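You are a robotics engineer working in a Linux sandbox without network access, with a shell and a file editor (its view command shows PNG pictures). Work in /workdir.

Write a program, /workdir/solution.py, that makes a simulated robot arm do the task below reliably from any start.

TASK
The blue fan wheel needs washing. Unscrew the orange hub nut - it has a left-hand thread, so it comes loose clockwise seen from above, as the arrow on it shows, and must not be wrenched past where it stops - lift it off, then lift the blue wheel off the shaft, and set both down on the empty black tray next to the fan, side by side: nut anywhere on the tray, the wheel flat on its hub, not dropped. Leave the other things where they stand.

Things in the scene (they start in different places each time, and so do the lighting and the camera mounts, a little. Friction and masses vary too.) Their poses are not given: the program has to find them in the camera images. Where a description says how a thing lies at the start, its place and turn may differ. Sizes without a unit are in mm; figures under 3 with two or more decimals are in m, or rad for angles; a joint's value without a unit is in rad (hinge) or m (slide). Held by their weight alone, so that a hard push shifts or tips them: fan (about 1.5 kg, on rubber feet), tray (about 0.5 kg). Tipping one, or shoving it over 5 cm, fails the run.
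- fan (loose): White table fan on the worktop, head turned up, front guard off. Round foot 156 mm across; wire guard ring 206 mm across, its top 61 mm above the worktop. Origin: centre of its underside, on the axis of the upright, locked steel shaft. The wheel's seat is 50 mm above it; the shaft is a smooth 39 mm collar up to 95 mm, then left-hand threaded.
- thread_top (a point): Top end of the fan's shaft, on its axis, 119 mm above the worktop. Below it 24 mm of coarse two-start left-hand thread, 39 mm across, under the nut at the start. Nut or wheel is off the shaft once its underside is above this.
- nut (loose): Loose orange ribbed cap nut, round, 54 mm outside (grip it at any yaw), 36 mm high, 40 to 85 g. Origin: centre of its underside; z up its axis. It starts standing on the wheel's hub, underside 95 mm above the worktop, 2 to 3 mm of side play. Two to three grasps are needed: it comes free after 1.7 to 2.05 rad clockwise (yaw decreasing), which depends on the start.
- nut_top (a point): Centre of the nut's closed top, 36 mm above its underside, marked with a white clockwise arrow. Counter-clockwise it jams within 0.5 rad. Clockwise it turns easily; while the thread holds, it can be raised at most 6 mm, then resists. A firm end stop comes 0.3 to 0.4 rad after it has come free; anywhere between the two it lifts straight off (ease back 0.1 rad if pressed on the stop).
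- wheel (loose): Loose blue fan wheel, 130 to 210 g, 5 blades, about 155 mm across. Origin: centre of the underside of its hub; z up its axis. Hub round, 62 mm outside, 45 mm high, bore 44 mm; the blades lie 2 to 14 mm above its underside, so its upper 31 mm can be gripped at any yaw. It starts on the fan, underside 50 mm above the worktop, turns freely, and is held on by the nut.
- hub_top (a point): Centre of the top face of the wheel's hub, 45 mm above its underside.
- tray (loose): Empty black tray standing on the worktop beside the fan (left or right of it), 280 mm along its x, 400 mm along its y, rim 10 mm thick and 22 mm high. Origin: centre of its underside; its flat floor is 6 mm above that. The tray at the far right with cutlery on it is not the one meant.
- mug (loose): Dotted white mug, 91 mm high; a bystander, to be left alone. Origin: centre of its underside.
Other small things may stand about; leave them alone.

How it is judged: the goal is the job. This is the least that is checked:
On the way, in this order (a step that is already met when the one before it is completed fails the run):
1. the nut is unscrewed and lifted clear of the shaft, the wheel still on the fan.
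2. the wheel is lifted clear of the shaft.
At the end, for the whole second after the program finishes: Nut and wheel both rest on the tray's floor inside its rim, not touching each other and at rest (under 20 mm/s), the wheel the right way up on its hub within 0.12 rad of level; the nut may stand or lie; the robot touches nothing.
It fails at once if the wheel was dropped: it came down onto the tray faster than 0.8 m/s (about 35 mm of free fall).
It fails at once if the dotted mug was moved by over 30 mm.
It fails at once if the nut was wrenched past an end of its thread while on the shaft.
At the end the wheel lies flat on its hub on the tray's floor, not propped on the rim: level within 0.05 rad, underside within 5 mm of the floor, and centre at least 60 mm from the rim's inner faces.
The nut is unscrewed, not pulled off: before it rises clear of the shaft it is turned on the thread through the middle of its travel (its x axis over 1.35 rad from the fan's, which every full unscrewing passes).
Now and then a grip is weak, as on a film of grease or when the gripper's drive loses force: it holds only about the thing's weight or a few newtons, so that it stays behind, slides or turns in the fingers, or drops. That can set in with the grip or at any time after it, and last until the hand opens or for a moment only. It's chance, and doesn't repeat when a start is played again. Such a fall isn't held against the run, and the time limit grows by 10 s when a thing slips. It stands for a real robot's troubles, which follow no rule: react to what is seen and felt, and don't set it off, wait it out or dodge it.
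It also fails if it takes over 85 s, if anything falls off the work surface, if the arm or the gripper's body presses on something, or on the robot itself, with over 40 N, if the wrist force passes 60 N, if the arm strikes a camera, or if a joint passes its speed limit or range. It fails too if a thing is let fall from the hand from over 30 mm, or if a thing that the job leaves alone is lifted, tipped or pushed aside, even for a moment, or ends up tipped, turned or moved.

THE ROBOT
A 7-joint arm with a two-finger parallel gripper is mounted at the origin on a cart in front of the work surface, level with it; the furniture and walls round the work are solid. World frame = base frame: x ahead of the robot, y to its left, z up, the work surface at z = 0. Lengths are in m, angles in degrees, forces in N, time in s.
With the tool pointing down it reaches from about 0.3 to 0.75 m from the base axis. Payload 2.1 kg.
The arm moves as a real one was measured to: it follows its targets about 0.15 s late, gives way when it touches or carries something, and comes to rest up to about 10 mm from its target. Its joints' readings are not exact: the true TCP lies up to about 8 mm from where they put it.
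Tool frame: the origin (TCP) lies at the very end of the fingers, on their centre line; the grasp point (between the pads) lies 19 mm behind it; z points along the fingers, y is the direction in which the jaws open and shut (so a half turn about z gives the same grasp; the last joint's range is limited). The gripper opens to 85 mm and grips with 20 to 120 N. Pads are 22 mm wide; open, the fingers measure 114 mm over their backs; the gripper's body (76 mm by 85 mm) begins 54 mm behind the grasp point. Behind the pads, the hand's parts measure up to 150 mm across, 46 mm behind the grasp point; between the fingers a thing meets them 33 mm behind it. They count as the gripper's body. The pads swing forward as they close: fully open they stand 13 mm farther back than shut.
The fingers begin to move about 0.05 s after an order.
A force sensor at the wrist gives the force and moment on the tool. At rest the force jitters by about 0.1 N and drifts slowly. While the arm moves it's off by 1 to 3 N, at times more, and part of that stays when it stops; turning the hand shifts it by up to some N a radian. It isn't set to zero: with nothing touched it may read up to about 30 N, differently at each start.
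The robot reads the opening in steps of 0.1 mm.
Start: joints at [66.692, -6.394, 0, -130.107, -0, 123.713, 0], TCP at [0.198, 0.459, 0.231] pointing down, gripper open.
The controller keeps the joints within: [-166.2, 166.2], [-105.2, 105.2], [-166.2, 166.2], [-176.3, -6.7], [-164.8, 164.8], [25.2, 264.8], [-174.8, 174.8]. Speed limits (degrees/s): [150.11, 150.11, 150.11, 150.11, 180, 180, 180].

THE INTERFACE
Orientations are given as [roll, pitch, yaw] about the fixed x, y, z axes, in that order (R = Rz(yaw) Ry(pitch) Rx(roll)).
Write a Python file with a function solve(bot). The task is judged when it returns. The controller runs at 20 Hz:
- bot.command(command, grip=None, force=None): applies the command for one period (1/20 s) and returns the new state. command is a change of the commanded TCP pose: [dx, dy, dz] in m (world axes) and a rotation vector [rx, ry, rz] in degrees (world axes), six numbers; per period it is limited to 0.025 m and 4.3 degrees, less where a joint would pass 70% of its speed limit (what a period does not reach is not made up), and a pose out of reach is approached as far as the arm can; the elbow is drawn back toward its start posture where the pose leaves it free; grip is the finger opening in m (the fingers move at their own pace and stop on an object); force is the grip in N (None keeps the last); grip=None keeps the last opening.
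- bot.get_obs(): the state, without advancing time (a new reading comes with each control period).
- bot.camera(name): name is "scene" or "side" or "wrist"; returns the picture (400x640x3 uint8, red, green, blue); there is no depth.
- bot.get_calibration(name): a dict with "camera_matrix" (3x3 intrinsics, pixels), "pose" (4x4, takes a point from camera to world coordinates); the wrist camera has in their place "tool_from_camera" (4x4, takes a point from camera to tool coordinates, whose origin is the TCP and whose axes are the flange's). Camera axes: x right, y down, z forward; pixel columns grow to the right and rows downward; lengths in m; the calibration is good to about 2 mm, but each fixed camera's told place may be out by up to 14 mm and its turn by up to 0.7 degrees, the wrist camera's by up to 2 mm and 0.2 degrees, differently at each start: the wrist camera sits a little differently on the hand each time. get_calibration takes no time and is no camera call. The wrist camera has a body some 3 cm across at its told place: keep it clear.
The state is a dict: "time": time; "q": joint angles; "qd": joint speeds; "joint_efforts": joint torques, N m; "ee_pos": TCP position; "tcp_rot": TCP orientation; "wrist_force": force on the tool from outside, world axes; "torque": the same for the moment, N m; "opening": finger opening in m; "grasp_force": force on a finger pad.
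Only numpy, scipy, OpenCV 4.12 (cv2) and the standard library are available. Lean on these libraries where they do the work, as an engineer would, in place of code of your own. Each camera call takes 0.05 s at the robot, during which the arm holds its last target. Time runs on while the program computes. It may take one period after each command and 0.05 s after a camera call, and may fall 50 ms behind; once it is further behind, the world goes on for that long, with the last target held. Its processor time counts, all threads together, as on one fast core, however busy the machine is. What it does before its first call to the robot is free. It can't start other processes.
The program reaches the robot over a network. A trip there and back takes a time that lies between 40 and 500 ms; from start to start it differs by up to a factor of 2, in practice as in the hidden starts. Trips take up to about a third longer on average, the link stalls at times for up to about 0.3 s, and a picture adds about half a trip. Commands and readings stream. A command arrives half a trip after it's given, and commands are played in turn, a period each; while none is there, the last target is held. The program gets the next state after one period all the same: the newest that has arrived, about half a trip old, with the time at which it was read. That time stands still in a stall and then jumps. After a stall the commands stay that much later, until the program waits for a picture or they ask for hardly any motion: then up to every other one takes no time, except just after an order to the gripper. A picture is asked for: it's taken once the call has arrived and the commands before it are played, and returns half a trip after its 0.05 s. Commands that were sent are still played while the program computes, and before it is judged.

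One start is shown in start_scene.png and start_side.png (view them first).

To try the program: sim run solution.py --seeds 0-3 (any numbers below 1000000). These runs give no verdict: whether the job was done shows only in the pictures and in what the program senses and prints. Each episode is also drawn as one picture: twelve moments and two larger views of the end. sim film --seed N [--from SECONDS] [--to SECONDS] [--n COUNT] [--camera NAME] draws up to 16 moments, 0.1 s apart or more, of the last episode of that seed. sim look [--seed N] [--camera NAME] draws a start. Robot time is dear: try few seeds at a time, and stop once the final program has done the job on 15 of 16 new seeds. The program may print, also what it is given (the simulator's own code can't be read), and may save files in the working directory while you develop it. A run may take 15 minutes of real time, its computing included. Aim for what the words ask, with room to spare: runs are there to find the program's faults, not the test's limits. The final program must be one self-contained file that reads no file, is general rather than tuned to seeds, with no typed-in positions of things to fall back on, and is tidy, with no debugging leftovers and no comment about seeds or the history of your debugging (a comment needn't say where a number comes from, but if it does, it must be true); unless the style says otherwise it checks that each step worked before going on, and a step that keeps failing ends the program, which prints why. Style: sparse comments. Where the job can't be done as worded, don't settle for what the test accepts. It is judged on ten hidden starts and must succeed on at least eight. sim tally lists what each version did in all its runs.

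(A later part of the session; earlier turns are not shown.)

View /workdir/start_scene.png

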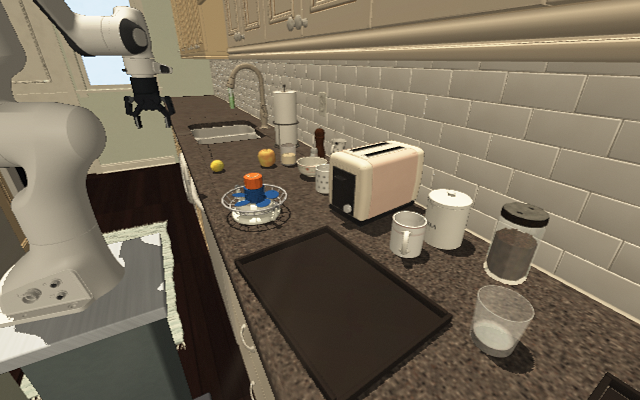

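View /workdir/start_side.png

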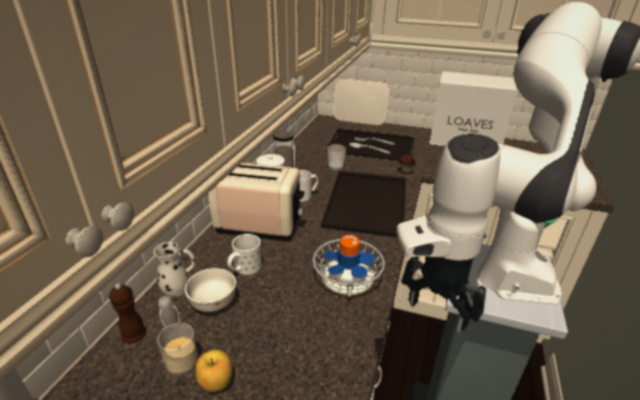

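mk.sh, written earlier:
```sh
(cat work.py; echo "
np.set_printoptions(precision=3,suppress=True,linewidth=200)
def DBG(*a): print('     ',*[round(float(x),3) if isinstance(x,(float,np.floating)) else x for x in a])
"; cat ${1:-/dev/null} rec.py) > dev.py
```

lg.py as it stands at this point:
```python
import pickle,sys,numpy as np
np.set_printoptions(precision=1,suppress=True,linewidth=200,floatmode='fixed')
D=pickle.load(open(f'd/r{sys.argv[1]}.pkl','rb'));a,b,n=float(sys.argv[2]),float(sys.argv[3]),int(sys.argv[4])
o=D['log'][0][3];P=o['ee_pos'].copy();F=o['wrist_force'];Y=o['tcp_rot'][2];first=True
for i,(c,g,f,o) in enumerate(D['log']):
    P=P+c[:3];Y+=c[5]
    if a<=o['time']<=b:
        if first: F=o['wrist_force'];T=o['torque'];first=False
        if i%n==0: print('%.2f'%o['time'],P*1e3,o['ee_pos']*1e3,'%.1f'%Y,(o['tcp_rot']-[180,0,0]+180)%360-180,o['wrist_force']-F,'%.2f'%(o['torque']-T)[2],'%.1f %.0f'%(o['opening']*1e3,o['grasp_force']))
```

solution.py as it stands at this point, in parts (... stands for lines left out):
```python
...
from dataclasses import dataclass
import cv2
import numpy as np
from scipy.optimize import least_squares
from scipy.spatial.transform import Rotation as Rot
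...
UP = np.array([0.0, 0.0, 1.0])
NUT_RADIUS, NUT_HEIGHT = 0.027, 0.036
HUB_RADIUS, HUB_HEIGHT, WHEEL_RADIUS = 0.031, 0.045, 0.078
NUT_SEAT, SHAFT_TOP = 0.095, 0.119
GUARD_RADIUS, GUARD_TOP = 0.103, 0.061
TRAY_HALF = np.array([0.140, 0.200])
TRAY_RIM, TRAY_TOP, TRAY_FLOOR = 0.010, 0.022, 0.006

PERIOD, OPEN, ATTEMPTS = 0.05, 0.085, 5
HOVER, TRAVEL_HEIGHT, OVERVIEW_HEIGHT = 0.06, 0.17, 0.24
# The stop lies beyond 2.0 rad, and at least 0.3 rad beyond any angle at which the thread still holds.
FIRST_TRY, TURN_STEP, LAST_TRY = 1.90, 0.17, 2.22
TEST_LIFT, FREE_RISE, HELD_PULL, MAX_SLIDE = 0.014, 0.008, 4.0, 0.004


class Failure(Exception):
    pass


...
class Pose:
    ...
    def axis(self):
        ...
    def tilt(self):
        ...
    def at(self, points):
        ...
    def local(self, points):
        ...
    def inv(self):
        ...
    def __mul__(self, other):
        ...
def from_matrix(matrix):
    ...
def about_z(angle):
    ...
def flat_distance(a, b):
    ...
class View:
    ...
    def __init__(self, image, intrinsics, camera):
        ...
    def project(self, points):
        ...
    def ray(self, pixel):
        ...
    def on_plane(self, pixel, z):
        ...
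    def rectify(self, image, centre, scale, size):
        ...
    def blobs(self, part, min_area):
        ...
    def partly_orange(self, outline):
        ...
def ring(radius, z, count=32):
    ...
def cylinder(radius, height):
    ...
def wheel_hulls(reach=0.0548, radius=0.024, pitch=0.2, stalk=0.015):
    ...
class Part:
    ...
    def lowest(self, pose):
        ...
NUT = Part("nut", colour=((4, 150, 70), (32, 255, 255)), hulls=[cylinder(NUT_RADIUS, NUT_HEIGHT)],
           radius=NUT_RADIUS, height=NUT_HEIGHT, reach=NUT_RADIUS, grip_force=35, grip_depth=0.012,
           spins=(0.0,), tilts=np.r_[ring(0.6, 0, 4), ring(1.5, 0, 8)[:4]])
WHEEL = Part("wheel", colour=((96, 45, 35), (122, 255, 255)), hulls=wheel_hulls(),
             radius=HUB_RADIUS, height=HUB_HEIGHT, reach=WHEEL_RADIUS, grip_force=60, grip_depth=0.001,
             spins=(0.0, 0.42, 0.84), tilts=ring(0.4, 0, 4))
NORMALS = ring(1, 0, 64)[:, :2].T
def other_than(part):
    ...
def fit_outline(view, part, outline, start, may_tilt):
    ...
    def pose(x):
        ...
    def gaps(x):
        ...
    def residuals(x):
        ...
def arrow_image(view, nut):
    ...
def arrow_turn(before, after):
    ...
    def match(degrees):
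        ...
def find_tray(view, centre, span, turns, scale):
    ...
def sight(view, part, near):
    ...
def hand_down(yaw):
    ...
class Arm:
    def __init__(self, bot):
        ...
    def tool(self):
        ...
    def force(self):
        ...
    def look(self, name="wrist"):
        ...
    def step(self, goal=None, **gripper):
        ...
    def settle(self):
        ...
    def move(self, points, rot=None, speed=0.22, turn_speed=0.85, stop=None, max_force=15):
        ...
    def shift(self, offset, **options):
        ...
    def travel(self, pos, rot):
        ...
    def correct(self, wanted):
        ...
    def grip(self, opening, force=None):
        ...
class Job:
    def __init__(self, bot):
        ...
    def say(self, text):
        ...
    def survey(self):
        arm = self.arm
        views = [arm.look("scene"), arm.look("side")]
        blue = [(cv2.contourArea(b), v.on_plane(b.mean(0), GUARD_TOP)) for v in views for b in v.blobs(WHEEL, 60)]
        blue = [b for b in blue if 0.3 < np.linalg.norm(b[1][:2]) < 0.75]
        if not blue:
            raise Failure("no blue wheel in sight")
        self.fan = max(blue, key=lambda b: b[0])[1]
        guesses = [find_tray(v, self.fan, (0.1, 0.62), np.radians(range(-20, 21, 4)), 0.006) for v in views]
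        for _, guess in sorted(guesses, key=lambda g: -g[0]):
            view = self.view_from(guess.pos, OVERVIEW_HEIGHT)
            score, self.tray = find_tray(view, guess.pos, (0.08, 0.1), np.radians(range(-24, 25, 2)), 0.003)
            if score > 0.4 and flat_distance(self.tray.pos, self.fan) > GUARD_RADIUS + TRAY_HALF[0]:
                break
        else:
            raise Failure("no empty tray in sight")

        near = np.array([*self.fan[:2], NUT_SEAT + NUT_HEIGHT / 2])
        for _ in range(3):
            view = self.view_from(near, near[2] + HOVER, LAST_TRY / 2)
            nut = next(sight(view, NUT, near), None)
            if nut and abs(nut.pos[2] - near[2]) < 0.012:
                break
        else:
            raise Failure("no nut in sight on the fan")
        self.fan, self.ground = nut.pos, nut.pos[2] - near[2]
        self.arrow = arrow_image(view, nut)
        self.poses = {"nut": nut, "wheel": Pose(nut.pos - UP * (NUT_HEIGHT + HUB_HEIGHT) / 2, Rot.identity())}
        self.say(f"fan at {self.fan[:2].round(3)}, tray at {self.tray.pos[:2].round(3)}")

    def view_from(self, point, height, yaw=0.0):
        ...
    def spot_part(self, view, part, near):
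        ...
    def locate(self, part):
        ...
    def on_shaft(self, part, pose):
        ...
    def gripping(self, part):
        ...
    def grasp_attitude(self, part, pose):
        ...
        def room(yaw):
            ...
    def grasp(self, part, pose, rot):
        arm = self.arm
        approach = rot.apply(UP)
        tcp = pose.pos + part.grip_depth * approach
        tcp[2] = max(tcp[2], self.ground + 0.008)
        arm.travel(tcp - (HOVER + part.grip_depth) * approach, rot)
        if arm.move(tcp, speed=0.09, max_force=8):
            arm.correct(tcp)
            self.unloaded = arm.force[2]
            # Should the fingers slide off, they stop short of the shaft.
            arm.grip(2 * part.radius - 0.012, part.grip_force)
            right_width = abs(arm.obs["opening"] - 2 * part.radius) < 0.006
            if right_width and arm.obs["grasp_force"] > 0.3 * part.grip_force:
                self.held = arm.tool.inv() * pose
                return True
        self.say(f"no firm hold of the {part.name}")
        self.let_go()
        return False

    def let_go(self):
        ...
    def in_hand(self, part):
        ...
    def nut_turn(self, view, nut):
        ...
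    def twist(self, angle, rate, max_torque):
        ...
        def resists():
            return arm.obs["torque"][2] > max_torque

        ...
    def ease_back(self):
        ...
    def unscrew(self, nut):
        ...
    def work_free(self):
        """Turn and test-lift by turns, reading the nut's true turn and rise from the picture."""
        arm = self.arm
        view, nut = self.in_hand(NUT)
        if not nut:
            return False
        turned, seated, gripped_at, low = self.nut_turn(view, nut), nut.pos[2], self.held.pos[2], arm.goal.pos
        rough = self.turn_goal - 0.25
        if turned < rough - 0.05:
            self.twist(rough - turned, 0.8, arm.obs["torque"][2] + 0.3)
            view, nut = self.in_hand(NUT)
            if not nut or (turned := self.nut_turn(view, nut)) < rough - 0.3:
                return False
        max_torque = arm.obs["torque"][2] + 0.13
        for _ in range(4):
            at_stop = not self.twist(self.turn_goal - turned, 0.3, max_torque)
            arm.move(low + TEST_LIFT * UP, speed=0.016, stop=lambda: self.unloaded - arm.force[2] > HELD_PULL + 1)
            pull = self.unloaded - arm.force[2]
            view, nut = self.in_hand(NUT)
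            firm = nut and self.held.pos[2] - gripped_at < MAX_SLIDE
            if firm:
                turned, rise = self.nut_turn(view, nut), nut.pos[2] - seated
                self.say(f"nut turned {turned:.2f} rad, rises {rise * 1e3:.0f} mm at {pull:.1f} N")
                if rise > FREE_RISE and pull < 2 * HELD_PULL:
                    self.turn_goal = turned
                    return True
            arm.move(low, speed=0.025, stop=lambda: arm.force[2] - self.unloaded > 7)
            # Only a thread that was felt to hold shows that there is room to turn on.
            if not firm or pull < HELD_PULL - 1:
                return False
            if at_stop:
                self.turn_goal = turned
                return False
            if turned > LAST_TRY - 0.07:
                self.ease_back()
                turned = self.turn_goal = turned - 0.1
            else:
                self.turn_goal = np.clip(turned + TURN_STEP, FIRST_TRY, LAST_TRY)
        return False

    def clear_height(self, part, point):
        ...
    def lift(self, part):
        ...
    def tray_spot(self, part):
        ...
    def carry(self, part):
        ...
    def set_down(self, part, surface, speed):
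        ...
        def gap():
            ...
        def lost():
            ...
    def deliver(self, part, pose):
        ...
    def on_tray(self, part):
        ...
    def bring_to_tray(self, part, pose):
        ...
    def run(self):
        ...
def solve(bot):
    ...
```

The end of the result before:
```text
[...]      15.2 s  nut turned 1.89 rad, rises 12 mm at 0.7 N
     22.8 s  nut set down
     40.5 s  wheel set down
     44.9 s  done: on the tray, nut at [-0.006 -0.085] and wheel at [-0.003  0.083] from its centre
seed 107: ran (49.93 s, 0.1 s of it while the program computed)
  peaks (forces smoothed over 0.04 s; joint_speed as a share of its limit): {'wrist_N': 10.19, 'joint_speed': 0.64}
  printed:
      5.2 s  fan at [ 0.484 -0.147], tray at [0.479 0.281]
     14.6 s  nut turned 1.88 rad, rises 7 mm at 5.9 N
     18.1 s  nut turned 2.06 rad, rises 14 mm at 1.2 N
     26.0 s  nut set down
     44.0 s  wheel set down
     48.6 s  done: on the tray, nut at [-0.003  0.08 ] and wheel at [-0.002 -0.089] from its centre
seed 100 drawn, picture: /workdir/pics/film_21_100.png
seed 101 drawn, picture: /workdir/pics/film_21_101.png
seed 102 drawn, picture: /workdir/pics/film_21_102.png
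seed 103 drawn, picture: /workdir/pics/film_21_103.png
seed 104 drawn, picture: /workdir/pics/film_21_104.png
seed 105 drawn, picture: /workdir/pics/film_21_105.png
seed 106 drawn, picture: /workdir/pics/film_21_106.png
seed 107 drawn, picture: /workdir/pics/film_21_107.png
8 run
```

```bash
cd /workdir; cat > inj.py <<'E'
def _lg(self): raise Failure('cut')
Job.let_go=_lg
Job.lift=lambda s,p:_lg(s)
E
sh mk.sh inj.py; sim run dev.py --seeds 101-102 | tee o.txt; for t in $(awk '/ tag /{print $2}' o.txt); do echo $t; python3 lg.py $t 7.5 16 3; done
```

```text
seed 101: ran (14.48 s)
  peaks (forces smoothed over 0.04 s; joint_speed as a share of its limit): {'wrist_N': 5.51, 'joint_speed': 0.36}
  printed:
          tray [(1.5666475296020508, array([ 0.473, -0.178,  0.   ])), (0.5606062412261963, array([ 0.474, -0.198,  0.   ]))] 1.227 [ 0.482 -0.19   0.   ]
          nut sight [457.56  325.336 112.427] 0.0 0.901
      6.5 s  fan at [0.458 0.325], tray at [ 0.482 -0.19 ]
          turn 0.0 0.998
          err [ 0.93  -1.466  2.633]
          grip 0.054 38.019
          nut held [  0.015   0.808 -15.825] [459.07  325.408 114.411] 0.001 0.746 0.054 38.017
          turn 0.009 0.991
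          twist 1.641 -0.181 -0.636
     12.2 s  the nut resists turning: easing back
          nut held [  0.29    1.025 -15.384] [459.025 323.496 113.947] 0.006 0.696 0.054 38.164
          turn 1.248 0.993
     13.2 s  the nut slipped or is stuck: grasping again
    Stopped: cut
    tag 21334413
seed 102: ran (15.57 s, 0.05 s of it while the program computed)
  peaks (forces smoothed over 0.04 s; joint_speed as a share of its limit): {'wrist_N': 10.2, 'joint_speed': 0.62}
  printed:
          tray [(0.4932848811149597, array([0.445, 0.294, 0.   ])), (0.6644787192344666, array([0.445, 0.221, 0.   ]))] 0.834 [0.457 0.239 0.   ]
          nut sight [ 427.595 -212.379  109.261] 0.0 0.947
      4.8 s  fan at [ 0.428 -0.212], tray at [0.457 0.239]
          turn 0.0 0.997
          err [0.742 0.392 2.742]
          grip 0.055 44.817
          nut held [  0.689   1.029 -16.317] [ 429.473 -212.756  111.771] 0.001 0.69 0.055 45.223
          turn 0.0 0.993
          twist 1.65 0.207 6.358
          nut held [  0.334   1.159 -16.479] [ 427.816 -213.501  112.004] 0.015 0.71 0.055 44.238
          turn 1.623 0.992
          twist 0.277 0.098 7.549
          force stop [  7.805  -2.94  -16.061]
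          nut held [  0.109   1.168 -16.552] [ 427.474 -211.68   115.735] 0.009 0.708 0.055 40.286
          turn 1.902 0.995
     13.6 s  nut turned 1.90 rad, rises 4 mm at 0.7 N
     14.2 s  the nut slipped or is stuck: grasping again
    Stopped: cut
    tag 19998585
seed 101 drawn, picture: /workdir/pics/film_23_101.png
seed 102 drawn, picture: /workdir/pics/film_23_102.png
2 run
21334413
7.62 [460.8 327.7 164.5] [458.6 327.0 170.7] 63.6 [-0.4 -1.6 62.7] [-0.1  0.0  0.2] 0.01 85.4 0
7.77 [460.8 327.7 149.8] [458.3 326.7 169.2] 63.6 [-0.4 -1.5 62.7] [0.0 0.0 0.9] 0.00 85.4 0
7.92 [460.8 327.7 131.2] [455.9 325.3 159.6] 63.6 [ 0.1 -0.7 62.7] [-0.2 -0.5  1.2] -0.00 85.4 0
8.07 [460.8 327.7 113.4] [454.9 324.9 140.9] 63.6 [ 0.5 -0.2 62.7] [0.1 0.4 0.0] -0.02 85.4 0
8.22 [460.8 327.7 101.2] [454.7 325.1 120.0] 63.6 [ 0.7 -0.1 62.7] [-0.2 -0.2  0.1] -0.02 85.4 0
8.37 [460.8 327.7  98.4] [455.1 325.8 104.3] 63.6 [ 0.8 -0.2 62.6] [ 1.2 -0.3 -0.6] -0.01 85.4 0
8.52 [460.8 327.7  98.4] [455.9 326.4  97.8] 63.6 [ 0.8 -0.2 62.6] [ 0.1 -0.2 -0.3] -0.02 85.4 0
8.67 [460.8 327.7  98.4] [456.5 326.8  97.8] 63.6 [ 0.7 -0.4 62.6] [ 0.2 -0.0  0.3] -0.02 85.4 0
8.82 [461.5 326.6 100.3] [456.7 326.8  97.8] 63.6 [ 0.6 -0.4 62.6] [ 0.1 -0.1  0.2] -0.01 85.4 0
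8.97 [461.5 326.6 100.3] [456.9 326.5  97.8] 63.6 [ 0.6 -0.3 62.6] [ 0.1 -0.0  0.3] -0.01 85.4 0
9.12 [461.5 326.6 100.3] [457.7 325.5  97.7] 63.6 [ 0.5 -0.3 62.6] [0.3 0.0 0.2] -0.01 85.4 0
9.27 [461.5 326.6 100.3] [457.8 325.3  97.7] 63.6 [ 0.5 -0.3 62.6] [ 0.0 -0.0  0.1] -0.02 85.4 0
9.42 [461.5 326.6 100.3] [457.7 325.5  97.7] 63.6 [ 0.4 -0.3 62.7] [-0.0  0.0  0.2] -0.01 85.4 0
9.57 [461.5 326.6 100.3] [457.8 325.4  97.7] 63.6 [ 0.4 -0.3 62.7] [-0.0 -0.0  0.3] -0.00 67.4 0
9.72 [461.5 326.6 100.3] [458.4 325.8  98.7] 63.6 [ 0.3 -0.4 62.7] [ 0.2  0.6 -1.9] -0.02 54.0 38
10.02 [461.5 326.6 100.3] [458.3 325.9  98.6] 63.4 [ 0.3 -0.3 62.7] [-0.1  0.2 -1.3] -0.01 54.0 38
10.17 [461.5 326.6 100.3] [458.3 325.8  98.6] 61.2 [ 0.3 -0.3 62.7] [-0.1  0.3 -1.2] -0.02 54.0 38
10.32 [461.5 326.6 100.3] [458.5 325.6  98.6] 56.6 [ 0.2 -0.3 62.6] [-1.2  0.3 -1.3] -0.01 54.0 38
10.47 [461.5 326.6 100.3] [458.6 325.3  98.4] 50.1 [ 0.1 -0.2 60.0] [-1.8  0.0 -0.3] -0.01 54.0 38
10.62 [461.5 326.6 100.3] [458.6 325.1  98.4] 42.1 [ 0.0 -0.2 55.1] [-2.0  0.3 -1.1] -0.01 54.0 38
10.77 [461.5 326.6 100.3] [458.7 324.9  98.3] 33.1 [-0.2 -0.1 48.4] [-1.8 -0.5  2.3] -0.00 54.0 38
10.92 [461.5 326.6 100.3] [458.8 324.9  98.3] 23.3 [-0.2 -0.1 40.1] [-1.5  0.4  2.6] 0.01 54.0 38
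11.07 [461.5 326.6 100.3] [459.0 324.6  98.4] 13.2 [-0.2 -0.2 30.9] [-0.9 -0.1  2.5] 0.05 54.0 38
11.22 [461.5 326.6 100.3] [459.1 324.5  98.5] 3.3 [-0.2 -0.2 21.1] [-1.7 -0.3  2.3] 0.12 54.0 38
11.37 [461.5 326.6 100.3] [459.3 324.5  98.6] -6.0 [-0.2 -0.3 11.2] [-1.1  0.5  1.2] 0.18 54.0 38
11.52 [461.5 326.6 100.3] [459.5 324.3  98.8] -14.5 [-0.2 -0.3  1.5] [-0.8  0.0 -0.0] 0.26 54.0 38
11.67 [461.5 326.6 100.3] [459.4 324.1  98.7] -17.0 [-0.1 -0.4 -7.4] [-1.0 -0.5 -0.2] 0.36 54.0 38
11.82 [461.5 326.6 100.3] [459.4 324.1  98.8] -17.0 [ -0.1  -0.4 -13.4] [ 0.2 -0.4  0.2] 0.43 54.0 38
11.97 [461.5 326.6 100.3] [459.5 324.0  98.8] -17.0 [ -0.1  -0.4 -15.2] [ 0.1 -0.3 -0.3] 0.47 54.0 38
12.12 [461.5 326.6 100.3] [459.5 324.1  98.8] -17.0 [ -0.1  -0.4 -15.6] [-0.0 -0.3 -0.3] 0.45 54.0 38
12.27 [461.5 326.6 100.3] [459.5 324.0  98.8] -15.6 [ -0.1  -0.4 -15.8] [ 0.1 -0.5 -0.5] 0.46 54.0 38
12.42 [461.5 326.6 100.3] [459.5 324.0  98.8] -8.3 [ -0.1  -0.4 -15.8] [ 0.3 -0.3 -0.6] 0.45 54.0 38
12.57 [461.5 326.6 100.3] [459.1 324.5  98.8] -8.3 [ -0.1  -0.4 -12.2] [ 1.3 -0.6 -0.5] 0.42 54.0 38
12.72 [461.5 326.6 100.3] [459.2 324.4  98.7] -8.3 [-0.1 -0.3 -9.9] [ 1.3 -0.4 -0.1] 0.38 54.0 38
12.87 [461.5 326.6 100.3] [459.1 324.4  98.6] -8.3 [-0.0 -0.3 -9.3] [ 1.5 -0.5  0.5] 0.38 54.0 38
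13.02 [461.5 326.6 100.3] [459.0 324.6  98.6] -8.3 [ 0.0 -0.2 -9.2] [ 1.6 -0.6  0.7] 0.38 54.0 38
19998585
7.55 [ 431.2 -214.2   95.3] [ 427.0 -212.6   94.4] 63.6 [ 0.0  0.7 63.3] [-0.0  0.0  0.1] 0.01 79.8 0
7.70 [ 431.2 -214.2   95.3] [ 427.1 -212.6   94.4] 63.6 [-0.0  0.6 63.3] [ 1.2 -0.5  2.6] -0.00 59.1 2
7.85 [ 431.2 -214.2   95.3] [ 428.3 -213.0   95.5] 63.6 [-0.2  0.6 63.2] [-0.9  0.3  1.2] 0.00 54.5 45
8.18 [ 431.2 -214.2   95.3] [ 428.3 -213.1   95.5] 63.0 [-0.2  0.5 63.2] [-1.4  0.5  3.8] 0.00 54.5 46
8.32 [ 431.2 -214.2   95.3] [ 428.3 -213.1   95.5] 59.9 [-0.2  0.5 63.2] [-1.4  0.8  4.2] 0.01 54.5 46
8.47 [ 431.2 -214.2   95.3] [ 428.4 -213.1   95.5] 54.6 [-0.2  0.4 62.3] [-0.2  0.6  2.3] 0.05 54.5 45
8.62 [ 431.2 -214.2   95.3] [ 428.9 -213.0   95.6] 47.5 [-0.3  0.4 58.7] [0.3 0.6 0.6] 0.04 54.5 44
8.78 [ 431.2 -214.2   95.3] [ 428.9 -213.0   95.5] 39.1 [-0.4  0.3 52.8] [-1.8  1.0  4.6] 0.05 54.5 44
8.93 [ 431.2 -214.2   95.3] [ 428.7 -213.3   95.6] 29.7 [-0.4  0.3 45.3] [-2.5  1.5  6.0] 0.04 54.5 44
9.07 [ 431.2 -214.2   95.3] [ 428.6 -213.6   95.6] 19.7 [-0.4  0.2 36.5] [-3.4  0.2  5.9] 0.06 54.5 44
9.22 [ 431.2 -214.2   95.3] [ 428.3 -214.0   95.5] 9.6 [-0.5  0.1 27.0] [-7.1  1.3  6.9] 0.09 54.5 45
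9.38 [ 431.2 -214.2   95.3] [ 428.0 -213.7   95.5] -0.2 [-0.5  0.0 17.1] [-5.4  3.1  6.7] 0.08 54.5 45
9.53 [ 431.2 -214.2   95.3] [ 428.4 -212.9   95.5] -9.4 [-0.5 -0.0  7.1] [-4.2  1.4  6.3] 0.06 54.5 44
9.68 [ 431.2 -214.2   95.3] [ 428.1 -213.2   95.5] -17.4 [-0.4 -0.1 -2.4] [-5.5  2.9  7.8] 0.11 54.5 45
9.82 [ 431.2 -214.2   95.3] [ 427.9 -213.1   95.5] -23.9 [ -0.4  -0.2 -11.0] [-6.1  3.6  7.4] 0.10 54.5 45
9.97 [ 431.2 -214.2   95.3] [ 428.2 -212.3   95.5] -28.5 [ -0.4  -0.2 -18.4] [-2.8  2.1  5.9] 0.05 54.5 44
10.12 [ 431.2 -214.2   95.3] [ 428.2 -212.3   95.5] -30.8 [ -0.3  -0.3 -24.2] [-2.0  1.8  5.2] 0.05 54.5 44
10.28 [ 431.2 -214.2   95.3] [ 428.2 -212.4   95.5] -30.9 [ -0.3  -0.3 -27.8] [-2.8  1.9  5.9] 0.06 54.5 44
10.43 [ 431.2 -214.2   95.3] [ 428.1 -212.4   95.5] -30.9 [ -0.3  -0.3 -29.2] [-3.0  2.0  6.1] 0.07 54.5 44
10.57 [ 431.2 -214.2   95.3] [ 428.2 -212.4   95.6] -30.9 [ -0.2  -0.3 -29.6] [-3.0  1.8  6.2] 0.08 54.5 44
10.85 [ 431.2 -214.2   95.3] [ 428.2 -212.4   95.5] -31.1 [ -0.2  -0.3 -29.8] [-3.1  1.8  6.2] 0.08 54.5 44
11.00 [ 431.2 -214.2   95.3] [ 428.1 -212.4   95.5] -32.8 [ -0.2  -0.3 -29.8] [-2.9  1.9  6.2] 0.07 54.5 44
11.15 [ 431.2 -214.2   95.3] [ 428.1 -212.4   95.5] -35.8 [ -0.2  -0.3 -30.8] [-2.9  2.0  6.5] 0.09 54.5 44
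11.30 [ 431.2 -214.2   95.3] [ 428.1 -212.4   95.5] -39.5 [ -0.1  -0.3 -33.0] [-3.7  2.2  6.5] 0.09 54.5 44
11.45 [ 431.2 -214.2   95.3] [ 428.1 -212.5   95.5] -43.1 [ -0.1  -0.3 -36.3] [-4.5  2.5  6.9] 0.10 54.5 44
11.60 [ 431.2 -214.2   95.3] [ 428.1 -212.6   95.5] -45.7 [ -0.1  -0.3 -39.8] [-5.4  2.9  7.7] 0.12 54.5 45
11.75 [ 431.2 -214.2   95.3] [ 428.1 -212.4   95.5] -46.8 [ -0.1  -0.3 -42.8] [-5.7  2.9  7.7] 0.12 54.5 45
11.90 [ 431.2 -214.2   95.3] [ 428.1 -212.3   95.5] -46.8 [ -0.0  -0.3 -44.8] [-5.6  2.9  7.4] 0.12 54.5 45
12.05 [ 431.2 -214.2   95.3] [ 428.1 -212.3   95.6] -46.8 [ -0.0  -0.3 -45.4] [-5.7  2.8  7.6] 0.13 54.5 45
12.20 [ 431.2 -214.2   95.3] [ 428.1 -212.3   95.5] -46.8 [ -0.0  -0.3 -45.6] [-5.5  2.5  7.6] 0.12 54.5 45
12.35 [ 429.9 -213.6   97.0] [ 428.1 -212.3   95.6] -46.8 [  0.0  -0.3 -45.7] [-5.3  2.4  7.4] 0.13 54.5 44
12.50 [ 426.8 -212.0  101.3] [ 428.1 -212.3   95.6] -46.8 [  0.0  -0.3 -45.7] [-4.8  2.1  5.5] 0.11 54.5 44
12.65 [ 424.0 -210.6  106.3] [ 427.9 -212.0   95.8] -46.8 [  0.0  -0.2 -45.8] [-0.7  0.5 -0.3] 0.05 54.5 40
12.80 [ 424.0 -210.6  109.6] [ 427.9 -211.6   97.8] -46.8 [ -0.1   0.2 -45.9] [ 0.3 -0.1 -0.9] 0.04 54.5 40
12.95 [ 426.9 -211.8  107.6] [ 427.6 -211.1  100.4] -46.8 [ -0.2   0.5 -45.9] [ 1.0  0.2 -6.1] 0.02 54.5 40
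13.10 [ 431.5 -213.3   98.4] [ 427.4 -210.7  100.4] -46.8 [ -0.2   0.6 -45.9] [ 0.9  0.0 -4.9] 0.03 54.5 40
13.25 [ 431.5 -213.3   98.4] [ 427.8 -210.7   99.4] -46.8 [ -0.1   0.3 -45.9] [ 0.0  0.1 -0.5] 0.04 54.5 40
13.40 [ 431.5 -213.3   98.4] [ 428.0 -210.7   99.1] -46.8 [ -0.0   0.2 -45.9] [ 0.2 -0.0 -0.8] 0.04 54.5 40
13.68 [ 431.3 -213.9   96.1] [ 428.2 -210.8   99.2] -46.8 [  0.0   0.1 -45.9] [ 0.1  0.1 -0.6] 0.03 54.5 40
13.82 [ 431.2 -214.2   95.3] [ 427.9 -210.9   98.9] -46.8 [  0.0   0.1 -46.0] [-0.0 -0.1 -0.5] 0.04 54.5 40
13.97 [ 431.2 -214.2   95.3] [ 427.1 -211.3   97.2] -46.8 [  0.0   0.1 -46.1] [ 0.4 -0.1 -0.7] 0.04 54.5 40
14.12 [ 431.2 -214.2   95.3] [ 427.2 -211.3   96.7] -46.8 [  0.0   0.1 -46.0] [ 0.4  0.1 -0.6] 0.04 54.5 40
```

```bash
cd /workdir; python3 - <<'E'
import pickle,glob,numpy as np
D=pickle.load(open('d/r21334413.pkl','rb'))
for c,g,f,o in D['log'][::4]: print('%.2f q7 %.1f yaw %.1f eff %.2f'%(o['time'],o['q'][6],o['tcp_rot'][2],o['joint_efforts'][6]),o['torque'].round(2),o['wrist_force'].round(1))
for f in glob.glob('d/r*.pkl'):
    L=[l[3] for l in pickle.load(open(f,'rb'))['log']]
    q=np.array([o['q'][6] for o in L]);t=np.array([o['torque'][2] for o in L]);t-=t[0]
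    print(f,[ '%5.2f'%np.median(t[abs(q-a)<8]) if (abs(q-a)<8).any() else '  -  ' for a in range(-90,100,15)])
E
```

```text
0.31 q7 -0.0 yaw 66.7 eff -0.02 [ 0.11  0.25 -0.68] [  7.8 -13.   -3.5]
0.51 q7 0.0 yaw 66.7 eff 0.12 [ 0.14  0.27 -0.68] [  7.1 -12.7  -3.3]
0.71 q7 -0.0 yaw 65.1 eff 0.15 [ 0.21  0.27 -0.68] [  7.9 -11.7  -4.1]
0.91 q7 0.0 yaw 60.8 eff 0.20 [ 0.2   0.23 -0.7 ] [  7.7 -12.4  -3.7]
1.11 q7 -0.0 yaw 55.0 eff 0.30 [ 0.18  0.22 -0.7 ] [  6.6 -13.3  -1.3]
1.31 q7 -0.0 yaw 47.3 eff -0.02 [ 0.17  0.21 -0.7 ] [  6.3 -12.9  -2.4]
1.51 q7 -0.4 yaw 38.2 eff -0.37 [ 0.19  0.22 -0.67] [  8.7 -13.8  -3.6]
1.71 q7 -2.7 yaw 29.3 eff -0.35 [ 0.17  0.24 -0.63] [  9.7 -12.5  -2.7]
1.91 q7 -5.9 yaw 21.0 eff -0.36 [ 0.17  0.28 -0.58] [  8.4 -13.8  -3.3]
2.11 q7 -8.8 yaw 13.4 eff -0.31 [ 0.19  0.3  -0.51] [  8.2 -13.   -3.6]
2.31 q7 -11.1 yaw 7.2 eff -0.34 [ 0.19  0.28 -0.46] [  8.1 -14.1  -3.9]
2.51 q7 -13.1 yaw 2.7 eff -0.36 [ 0.22  0.24 -0.42] [  9.1 -13.7  -3.8]
2.71 q7 -14.5 yaw 0.2 eff -0.31 [ 0.21  0.2  -0.41] [  9.4 -13.8  -2.9]
2.91 q7 -14.8 yaw -0.2 eff -0.39 [ 0.34  0.25 -0.41] [  8.8 -13.1  -3.7]
3.11 q7 -15.2 yaw -0.3 eff -0.38 [ 0.31  0.23 -0.41] [  9.  -12.9  -3.5]
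3.31 q7 -15.7 yaw -0.3 eff -0.37 [ 0.3   0.24 -0.4 ] [  8.9 -13.3  -3.5]
3.51 q7 -16.1 yaw -0.3 eff -0.37 [ 0.3   0.23 -0.42] [  9.2 -13.2  -3.5]
3.85 q7 -16.7 yaw -0.3 eff -0.36 [ 0.3   0.23 -0.41] [  9.1 -13.1  -3.2]
3.97 q7 -16.8 yaw -0.3 eff -0.39 [ 0.26  0.25 -0.4 ] [  8.4 -13.5  -3.5]
4.25 q7 -17.1 yaw 2.3 eff -0.44 [ 0.29  0.25 -0.45] [  8.6 -13.4  -2.9]
4.45 q7 -17.7 yaw 6.3 eff -0.39 [ 0.14  0.26 -0.49] [  8.7 -15.1  -4.6]
4.65 q7 -17.7 yaw 14.9 eff -0.38 [ 0.27  0.22 -0.55] [  9.2 -13.4  -3.5]
4.85 q7 -18.1 yaw 25.1 eff -0.44 [ 0.25  0.28 -0.63] [  8.1 -13.1  -2.1]
5.05 q7 -19.2 yaw 36.0 eff -0.43 [ 0.24  0.36 -0.69] [  9.1 -13.2  -3.8]
5.25 q7 -20.7 yaw 46.5 eff -0.41 [ 0.22  0.33 -0.69] [  8.4 -12.5  -3.6]
5.45 q7 -22.7 yaw 54.9 eff -0.39 [ 0.22  0.31 -0.69] [  8.1 -12.9  -3.8]
5.65 q7 -24.6 yaw 60.4 eff -0.37 [ 0.23  0.28 -0.69] [  8.3 -11.7  -3.7]
5.85 q7 -25.7 yaw 62.2 eff -0.35 [ 0.13  0.26 -0.68] [  8.1 -12.5  -3.8]
6.05 q7 -26.2 yaw 62.5 eff -0.37 [ 0.08  0.26 -0.68] [  7.6 -12.8  -3.2]
6.25 q7 -26.2 yaw 62.6 eff -0.36 [ 0.1   0.28 -0.68] [  7.5 -12.7  -3.4]
6.87 q7 -26.3 yaw 62.6 eff -0.39 [ 0.11  0.33 -0.68] [  7.2 -12.5  -3.5]
7.07 q7 -26.8 yaw 62.6 eff -0.34 [ 0.07  0.24 -0.67] [  8.3 -13.1  -3.2]
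7.27 q7 -26.9 yaw 62.7 eff -0.31 [ 0.12  0.28 -0.68] [  7.7 -12.7  -3.4]
7.47 q7 -26.9 yaw 62.8 eff -0.36 [ 0.1   0.28 -0.67] [  7.5 -12.7  -3.6]
7.67 q7 -26.9 yaw 62.7 eff -0.34 [ 0.09  0.28 -0.68] [  7.6 -12.9  -3.3]
7.87 q7 -26.9 yaw 62.7 eff -0.35 [ 0.11  0.27 -0.68] [  8.  -12.9  -2.8]
8.07 q7 -26.9 yaw 62.7 eff -0.31 [ 0.1   0.24 -0.7 ] [  7.8 -12.4  -3.5]
8.27 q7 -26.9 yaw 62.6 eff -0.34 [ 0.1   0.23 -0.69] [  8.2 -13.   -4.4]
8.47 q7 -26.9 yaw 62.6 eff -0.33 [ 0.11  0.24 -0.69] [  7.9 -12.7  -4.3]
8.67 q7 -26.9 yaw 62.6 eff -0.34 [ 0.1   0.23 -0.7 ] [  7.9 -12.8  -3.2]
8.87 q7 -26.9 yaw 62.6 eff -0.37 [ 0.1   0.23 -0.69] [  7.7 -12.9  -3.3]
9.07 q7 -27.0 yaw 62.6 eff -0.37 [ 0.09  0.24 -0.69] [  7.9 -12.8  -3.2]
9.27 q7 -27.1 yaw 62.6 eff -0.35 [ 0.09  0.24 -0.69] [  7.7 -12.8  -3.4]
9.47 q7 -27.1 yaw 62.7 eff -0.35 [ 0.1   0.24 -0.68] [  7.6 -12.7  -3.4]
9.67 q7 -27.1 yaw 62.7 eff -0.39 [-0.29  0.59 -0.67] [  5.7 -14.1   2.6]
10.02 q7 -27.1 yaw 62.7 eff -0.38 [ 0.2   0.25 -0.69] [  7.6 -12.5  -4.9]
10.22 q7 -27.1 yaw 62.7 eff 0.04 [ 0.22  0.3  -0.7 ] [  7.5 -12.5  -5. ]
10.42 q7 -25.5 yaw 61.2 eff 0.50 [ 0.19  0.71 -0.68] [  6.1 -12.5  -4.2]
10.62 q7 -19.4 yaw 55.1 eff 0.47 [ 0.19  0.87 -0.69] [  5.6 -12.5  -4.7]
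10.82 q7 -10.1 yaw 45.8 eff 0.50 [ 0.28  1.   -0.67] [  5.7 -13.1  -0.7]
11.02 q7 1.3 yaw 34.1 eff 0.50 [ 0.39  0.84 -0.64] [  6.6 -12.6  -1.4]
11.22 q7 13.8 yaw 21.1 eff 0.45 [ 0.35  0.91 -0.56] [  5.9 -13.   -1.3]
11.42 q7 26.7 yaw 7.9 eff 0.43 [ 0.42  0.69 -0.46] [  7.2 -12.3  -2.7]
11.62 q7 38.9 yaw -4.5 eff 0.39 [ 0.36  0.84 -0.34] [  6.2 -13.3  -3.4]
11.82 q7 47.7 yaw -13.4 eff 0.24 [ 0.42  0.56 -0.25] [  7.8 -13.1  -3.4]
12.02 q7 49.6 yaw -15.4 eff 0.37 [ 0.44  0.63 -0.22] [  7.6 -13.   -3.9]
12.22 q7 50.0 yaw -15.8 eff 0.38 [ 0.45  0.61 -0.21] [  7.7 -13.   -4.1]
12.42 q7 50.1 yaw -15.8 eff -0.64 [ 0.44  0.57 -0.23] [  8.  -13.1  -4.2]
12.62 q7 45.4 yaw -11.1 eff -0.25 [ 0.38  0.26 -0.28] [  9.4 -13.3  -4. ]
12.82 q7 43.7 yaw -9.5 eff -0.37 [ 0.35  0.23 -0.29] [  9.2 -13.1  -3.6]
13.02 q7 43.4 yaw -9.2 eff -0.39 [ 0.33  0.21 -0.3 ] [  9.3 -13.3  -2.9]
d/r22605867.pkl ['  -  ', '  -  ', '  -  ', '-0.01', '-0.03', '-0.03', '-0.02', '-0.02', '-0.03', ' 0.01', ' 0.02', ' 0.03', '  -  ']
d/r21135417.pkl ['  -  ', '  -  ', '  -  ', '  -  ', ' 0.01', ' 0.01', ' 0.00', ' 0.02', ' 0.01', ' 0.03', ' 0.04', ' 0.04', ' 0.04']
d/r21698749.pkl [' 0.00', ' 0.02', ' 0.01', ' 0.02', ' 0.04', ' 0.04', ' 0.04', ' 0.04', ' 0.04', ' 0.04', '  -  ', '  -  ', '  -  ']
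d/r20642665.pkl ['-0.00', ' 0.00', ' 0.01', ' 0.02', ' 0.03', ' 0.03', ' 0.03', ' 0.04', ' 0.04', ' 0.04', '  -  ', '  -  ', '  -  ']
d/r19035543.pkl ['  -  ', '  -  ', '  -  ', '-0.09', '-0.09', '-0.09', '-0.03', '-0.09', '-0.09', '-0.09', '-0.10', '-0.10', '  -  ']
d/r19998585.pkl [' 0.01', '-0.00', ' 0.06', ' 0.07', ' 0.06', ' 0.08', ' 0.06', ' 0.05', ' 0.01', '  -  ', '  -  ', '  -  ', '  -  ']
d/r19919812.pkl [' 0.00', ' 0.00', ' 0.01', ' 0.02', ' 0.03', ' 0.03', ' 0.03', ' 0.03', ' 0.03', ' 0.03', '  -  ', '  -  ', '  -  ']
d/r21334413.pkl ['  -  ', '  -  ', '  -  ', '  -  ', '-0.01', ' 0.22', '-0.00', ' 0.12', ' 0.22', ' 0.43', '  -  ', '  -  ', '  -  ']
d/r21714698.pkl ['-0.10', '-0.00', '-0.07', '-0.17', '-0.22', '-0.23', '-0.22', '-0.22', '-0.23', '-0.37', '-0.42', '-0.57', '  -  ']
d/r22603590.pkl [' 0.13', '-0.03', '-0.10', '-0.17', '-0.31', '-0.33', '-0.33', '-0.32', '-0.32', '  -  ', '  -  ', '  -  ', '  -  ']
```

```bash
cd /workdir; python3 - <<'E'
import pickle,glob,numpy as np
for f in glob.glob('d/r*.pkl'):
    L=pickle.load(open(f,'rb'))['log']
    S=[(o['joint_efforts'][6],o['qd'][6]) for c,g,ff,o in L if o['grasp_force']>10 and c[5]<-.05 and abs(c[0])+abs(c[1])<1e-5]
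    e=np.array([s[0] for s in S if s[1]>3]); print(f,len(e),np.percentile(e,[5,50,95,100]).round(2))
E
```

```text
d/r22605867.pkl 51 [0.36 0.46 0.52 0.54]
d/r21135417.pkl 53 [0.36 0.45 0.51 0.51]
d/r21698749.pkl 54 [0.34 0.45 0.5  0.51]
d/r20642665.pkl 45 [0.36 0.44 0.48 0.5 ]
d/r19035543.pkl 51 [0.38 0.46 0.5  0.51]
d/r19998585.pkl 51 [0.38 0.49 0.53 0.54]
d/r19919812.pkl 51 [0.34 0.44 0.48 0.49]
d/r21334413.pkl 26 [0.42 0.47 0.51 0.51]
d/r21714698.pkl 51 [0.38 0.47 0.51 0.52]
d/r22603590.pkl 54 [0.35 0.44 0.55 0.61]
```

```bash
cd /workdir; python3 - <<'E'
exec(open('ed.py').read())
rep("MAX_SLIDE = 0.014, 0.008, 4.0, 0.004","MAX_SLIDE = 0.014, 0.009, 5.0, 0.004")
rep('''            return arm.obs["torque"][2] > max_torque''','''            return arm.obs["joint_efforts"][6] > max_torque''')
rep('''        arm = self.arm

        def resists():''','''        arm = self.arm

        # The wrist sensor's moment drifts with yaw; the last joint takes a steady 0.5 N m or so to turn freely.
        def resists():''')
rep("max_torque - arm.obs['torque'][2]","arm.obs['joint_efforts'][6]")
rep('''0.8, arm.obs["torque"][2] + 0.3)''','''rate=0.8, max_torque=0.8)''')
rep('''        max_torque = arm.obs["torque"][2] + 0.13
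''','')
rep("turned, 0.3, max_torque)","turned, rate=0.22, max_torque=0.65)")
rep('''            arm.move(low + TEST_LIFT * UP, speed=0.016, stop=lambda: self.unloaded - arm.force[2] > HELD_PULL + 1)
''','''            pulled_up = not arm.move(low + TEST_LIFT * UP, speed=0.016, max_force=25,
                                     stop=lambda: self.unloaded - arm.force[2] > HELD_PULL)
''')
s=s.replace("pulled_up = not","resisted = not").replace('''max_force=25,
                                     stop=''','''max_force=25,
                                    stop=''')
rep("if not firm or pull < HELD_PULL - 1:","if not firm or not (resisted or pull > HELD_PULL / 2):")
rep("            if at_stop:\n","            if at_stop and turned > FIRST_TRY - 0.1:\n")
save()
E
cat > inj.py <<'E'
FIRST_TRY=2.5
def _lg(self): raise Failure('cut')
Job.let_go=_lg
Job.lift=lambda s,p:_lg(s)
_t=Job.twist
Job.twist=lambda s,a,rate,max_torque:_t(s,min(a,1.8),rate,max_torque)
E
sh mk.sh inj.py; sim run dev.py --seeds 7 | tee o.txt; sed -i "s/'%.1f %.0f'%/'eff %.2f'%o['joint_efforts'][6],&/" lg.py; python3 lg.py 19035543 12 19 3
```

```text
seed 7: ran (13.36 s, 0.05 s of it while the program computed)
  peaks (forces smoothed over 0.04 s; joint_speed as a share of its limit): {'wrist_N': 5.76, 'joint_speed': 0.38}
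  printed:
          tray [(1.050202488899231, array([ 0.465, -0.258,  0.   ])), (0.7363506555557251, array([ 0.488, -0.248,  0.   ]))] 1.327 [ 0.481 -0.269  0.   ]
          nut sight [467.707 199.063 113.213] 0.0 0.931
      6.2 s  fan at [0.468 0.199], tray at [ 0.481 -0.269]
          turn 0.0 0.999
          err [-0.284 -0.097  2.567]
          grip 0.054 37.223
          nut held [  0.242   1.469 -14.668] [469.89  198.93  113.936] 0.0 0.774 0.054 37.204
          turn 0.009 0.99
          twist 1.8 0.416 3.557
          nut held [  0.647   1.76  -14.155] [467.962 197.478 113.57 ] 0.005 0.712 0.054 37.483
          turn 1.772 0.988
     12.0 s  the nut slipped or is stuck: grasping again
    Stopped: cut
    tag 19035543
seed 7 drawn, picture: /workdir/pics/film_24_7.png
1 run
```

```bash
cd /workdir; cat > inj.py <<'E'
def _lg(self): raise Failure('cut')
Job.let_go=_lg
Job.lift=lambda s,p:_lg(s)
_t=Job.twist
def _tw(s,a,rate,max_torque):
    if rate>.5: return _t(s,a,rate,max_torque)
    return _t(s,a,rate,max_torque) and _t(s,.17,rate,max_torque) and _t(s,.3,rate,max_torque)
Job.twist=_tw
E
sh mk.sh inj.py; sim run dev.py --seeds 7 | tee o.txt; python3 lg.py 19035543 13.5 20 2
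```

```text
seed 7: ran (19.74 s, 0.06 s of it while the program computed)
  peaks (forces smoothed over 0.04 s; joint_speed as a share of its limit): {'wrist_N': 10.52, 'joint_speed': 0.37}
  printed:
          tray [(1.050202488899231, array([ 0.465, -0.258,  0.   ])), (0.7363506555557251, array([ 0.488, -0.248,  0.   ]))] 1.327 [ 0.481 -0.269  0.   ]
          nut sight [467.707 199.063 113.213] 0.0 0.931
      6.2 s  fan at [0.468 0.199], tray at [ 0.481 -0.269]
          turn 0.0 0.999
          err [-0.284 -0.097  2.567]
          grip 0.054 37.223
          nut held [  0.242   1.469 -14.668] [469.89  198.93  113.936] 0.0 0.774 0.054 37.204
          turn 0.009 0.99
          twist 1.641 0.411 4.706
          nut held [  0.272   1.728 -14.499] [467.909 197.601 113.864] 0.005 0.706 0.054 37.571
          turn 1.623 0.989
          twist 0.277 0.38 4.075
          twist 0.17 0.433 6.489
          twist 0.3 0.829 1.768
     16.2 s  the nut resists turning: easing back
          nut held [  0.693   1.698 -14.257] [465.836 197.788 125.658] 0.01 0.732 0.054 37.22
          turn 2.147 0.989
     18.4 s  nut turned 2.15 rad, rises 12 mm at 0.6 N
    Stopped: cut
    tag 19035543
seed 7 drawn, picture: /workdir/pics/film_25_7.png
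1 run
13.58 [471.4 200.7  99.3] [468.6 199.1  99.4] -46.4 [ -0.0  -0.4 -45.1] [ 0.0  0.1 -0.0] 0.00 eff 0.41 54.3 38
13.68 [471.4 200.7  99.3] [468.6 199.1  99.4] -47.2 [ -0.0  -0.4 -45.1] [-0.1  0.2 -0.0] -0.00 eff 0.42 54.3 38
13.78 [471.4 200.7  99.3] [468.6 199.2  99.4] -48.5 [ -0.0  -0.4 -45.3] [-0.0  0.1  0.0] 0.00 eff 0.44 54.3 38
13.88 [471.4 200.7  99.3] [468.6 199.2  99.4] -50.2 [ -0.0  -0.4 -45.9] [-0.2  0.2 -0.1] 0.01 eff 0.47 54.3 38
13.98 [471.4 200.7  99.3] [468.6 199.2  99.4] -52.1 [  0.0  -0.4 -47.1] [-0.2  0.2 -0.1] 0.00 eff 0.45 54.3 38
14.08 [471.4 200.7  99.3] [468.6 199.1  99.4] -53.8 [  0.0  -0.4 -48.5] [-0.5  0.0  0.3] 0.01 eff 0.45 54.3 38
14.18 [471.4 200.7  99.3] [468.6 199.1  99.4] -55.1 [  0.0  -0.4 -50.2] [-2.0 -0.4  1.5] 0.04 eff 0.46 54.3 38
14.28 [471.4 200.7  99.3] [468.6 199.3  99.4] -55.9 [  0.0  -0.4 -51.8] [-3.8 -0.5  2.2] 0.07 eff 0.48 54.3 38
14.38 [471.4 200.7  99.3] [468.4 199.7  99.4] -56.0 [  0.1  -0.4 -53.1] [-4.5 -0.7  2.3] 0.07 eff 0.44 54.3 38
14.48 [471.4 200.7  99.3] [468.3 199.9  99.4] -56.0 [  0.1  -0.4 -54.0] [-4.8 -0.9  2.3] 0.07 eff 0.45 54.3 38
14.58 [471.4 200.7  99.3] [468.2 200.1  99.4] -56.0 [  0.1  -0.4 -54.4] [-4.5 -0.9  2.4] 0.08 eff 0.46 54.3 38
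14.68 [471.4 200.7  99.3] [468.1 200.1  99.4] -56.0 [  0.1  -0.4 -54.5] [-4.7 -1.0  2.3] 0.08 eff 0.48 54.3 38
14.78 [471.4 200.7  99.3] [468.1 200.2  99.4] -56.0 [  0.1  -0.4 -54.6] [-4.6 -1.1  2.4] 0.07 eff 0.43 54.3 38
14.88 [471.4 200.7  99.3] [468.1 200.2  99.4] -56.3 [  0.1  -0.4 -54.6] [-4.5 -1.3  2.5] 0.08 eff 0.49 54.3 38
14.98 [471.4 200.7  99.3] [468.1 200.2  99.4] -57.0 [  0.1  -0.4 -54.7] [-4.5 -1.4  2.5] 0.07 eff 0.47 54.3 38
15.08 [471.4 200.7  99.3] [468.0 200.3  99.4] -58.1 [  0.1  -0.4 -54.9] [-4.5 -1.3  2.8] 0.09 eff 0.49 54.3 38
15.18 [471.4 200.7  99.3] [467.9 200.5  99.4] -59.4 [  0.1  -0.4 -55.5] [-4.6 -0.9  2.5] 0.08 eff 0.54 54.3 38
15.28 [471.4 200.7  99.3] [467.8 200.7  99.4] -61.0 [  0.1  -0.4 -56.4] [-4.7 -1.0  2.8] 0.09 eff 0.52 54.3 38
15.38 [471.4 200.7  99.3] [467.6 200.9  99.4] -62.8 [  0.1  -0.4 -57.6] [-5.1 -0.6  3.2] 0.10 eff 0.54 54.3 38
15.48 [471.4 200.7  99.3] [467.2 201.1  99.4] -64.6 [  0.1  -0.4 -59.0] [-5.7 -0.2  2.8] 0.11 eff 0.53 54.3 38
15.58 [471.4 200.7  99.3] [466.9 201.2  99.4] -66.4 [  0.1  -0.4 -60.7] [-6.4 -0.5  2.8] 0.12 eff 0.54 54.3 38
15.68 [471.4 200.7  99.3] [466.6 201.3  99.5] -68.2 [  0.1  -0.4 -62.3] [-5.7 -0.2  2.6] 0.33 eff 0.70 54.3 38
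15.78 [471.4 200.7  99.3] [466.6 201.2  99.4] -68.2 [  0.1  -0.4 -63.7] [-0.0  0.0 -0.9] 0.49 eff 0.91 54.3 38
15.88 [471.4 200.7  99.3] [466.8 200.8  99.4] -68.2 [  0.1  -0.4 -65.0] [ 0.6  0.9 -2.0] 0.44 eff 0.80 54.3 38
15.98 [471.4 200.7  99.3] [466.9 200.7  99.4] -68.2 [  0.1  -0.4 -65.6] [ 0.6  0.8 -2.1] 0.44 eff 0.81 54.3 38
16.08 [471.4 200.7  99.3] [467.0 200.6  99.5] -68.2 [  0.1  -0.4 -65.8] [ 0.7  0.7 -2.2] 0.45 eff 0.80 54.3 38
16.18 [471.4 200.7  99.3] [467.0 200.5  99.5] -68.2 [  0.1  -0.4 -65.9] [ 0.7  0.9 -2.3] 0.46 eff 0.83 54.3 38
16.28 [471.4 200.7  99.3] [467.0 200.5  99.5] -63.3 [  0.1  -0.4 -66.0] [ 0.7  1.1 -2.5] 0.45 eff 0.85 54.3 38
16.38 [471.4 200.7  99.3] [466.9 200.6  99.5] -58.5 [  0.1  -0.4 -65.9] [ 1.2 -0.1 -2.3] 0.37 eff -0.31 54.3 38
16.48 [471.4 200.7  99.3] [466.9 200.5  99.4] -58.5 [  0.1  -0.3 -63.5] [ 0.8 -0.6 -1.0] 0.01 eff -0.39 54.3 37
16.58 [471.4 200.7  99.3] [467.2 199.8  99.4] -58.5 [  0.1  -0.3 -61.0] [ 0.3 -0.4 -1.0] 0.01 eff -0.26 54.3 37
16.68 [471.4 200.7  99.3] [467.4 199.4  99.4] -58.5 [  0.1  -0.3 -59.9] [ 0.9 -0.5 -1.1] -0.01 eff -0.33 54.3 37
16.78 [471.4 200.7  99.3] [467.5 199.4  99.5] -58.5 [  0.1  -0.3 -59.5] [ 0.9 -0.8 -1.5] -0.02 eff -0.36 54.3 37
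16.88 [471.4 200.7  99.3] [467.5 199.3  99.5] -58.5 [  0.1  -0.3 -59.3] [ 1.1 -0.9 -1.5] -0.01 eff -0.37 54.3 37
16.98 [471.4 200.7  99.3] [467.5 199.3  99.5] -58.5 [  0.1  -0.3 -59.2] [ 1.0 -1.0 -1.5] -0.02 eff -0.37 54.3 37
17.08 [470.8 200.4 100.1] [467.5 199.3  99.5] -58.5 [  0.1  -0.3 -59.2] [ 1.0 -0.9 -1.7] -0.01 eff -0.36 54.3 37
17.18 [469.2 199.7 102.2] [467.5 199.3  99.5] -58.5 [  0.1  -0.3 -59.2] [ 0.9 -0.9 -1.7] -0.02 eff -0.37 54.3 37
17.28 [466.9 198.8 105.3] [467.5 199.4  99.5] -58.5 [  0.1  -0.3 -59.2] [ 0.6 -1.2 -2.4] -0.02 eff -0.37 54.3 37
17.38 [464.2 197.6 109.0] [467.6 199.4  99.6] -58.5 [  0.1  -0.3 -59.2] [ 0.6 -1.1 -4.0] -0.00 eff -0.36 54.3 37
17.48 [464.0 197.5 111.4] [467.4 199.5  99.9] -58.5 [ -0.0  -0.2 -59.2] [ 1.2 -1.1 -5.3] -0.03 eff -0.36 54.3 37
17.58 [464.0 197.5 113.6] [467.3 199.3 101.7] -58.5 [ -0.4  -0.2 -59.2] [ 1.6 -0.9 -4.9] -0.01 eff -0.38 54.3 37
17.68 [464.0 197.5 115.5] [467.4 199.3 104.6] -58.5 [ -0.6  -0.1 -59.2] [ 1.5 -0.9 -4.9] -0.01 eff -0.36 54.3 37
17.78 [464.0 197.5 116.8] [467.4 199.4 107.4] -58.5 [ -0.6  -0.1 -59.2] [ 1.7 -0.5 -5.0] -0.01 eff -0.38 54.3 37
17.88 [464.0 197.5 117.3] [467.3 199.3 109.5] -58.5 [ -0.6  -0.1 -59.2] [ 1.5 -0.8 -4.8] -0.03 eff -0.38 54.3 37
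17.98 [464.0 197.5 117.3] [467.1 199.2 110.9] -58.5 [ -0.6  -0.1 -59.2] [ 1.6 -1.0 -4.5] -0.02 eff -0.38 54.3 37
18.08 [464.0 197.5 117.3] [467.0 199.1 111.4] -58.5 [ -0.6  -0.1 -59.2] [ 1.5 -0.8 -4.6] -0.01 eff -0.39 54.3 37
18.18 [464.0 197.5 117.3] [466.9 199.1 111.4] -58.5 [ -0.6  -0.1 -59.2] [ 1.6 -0.9 -4.7] -0.02 eff -0.36 54.3 37
```

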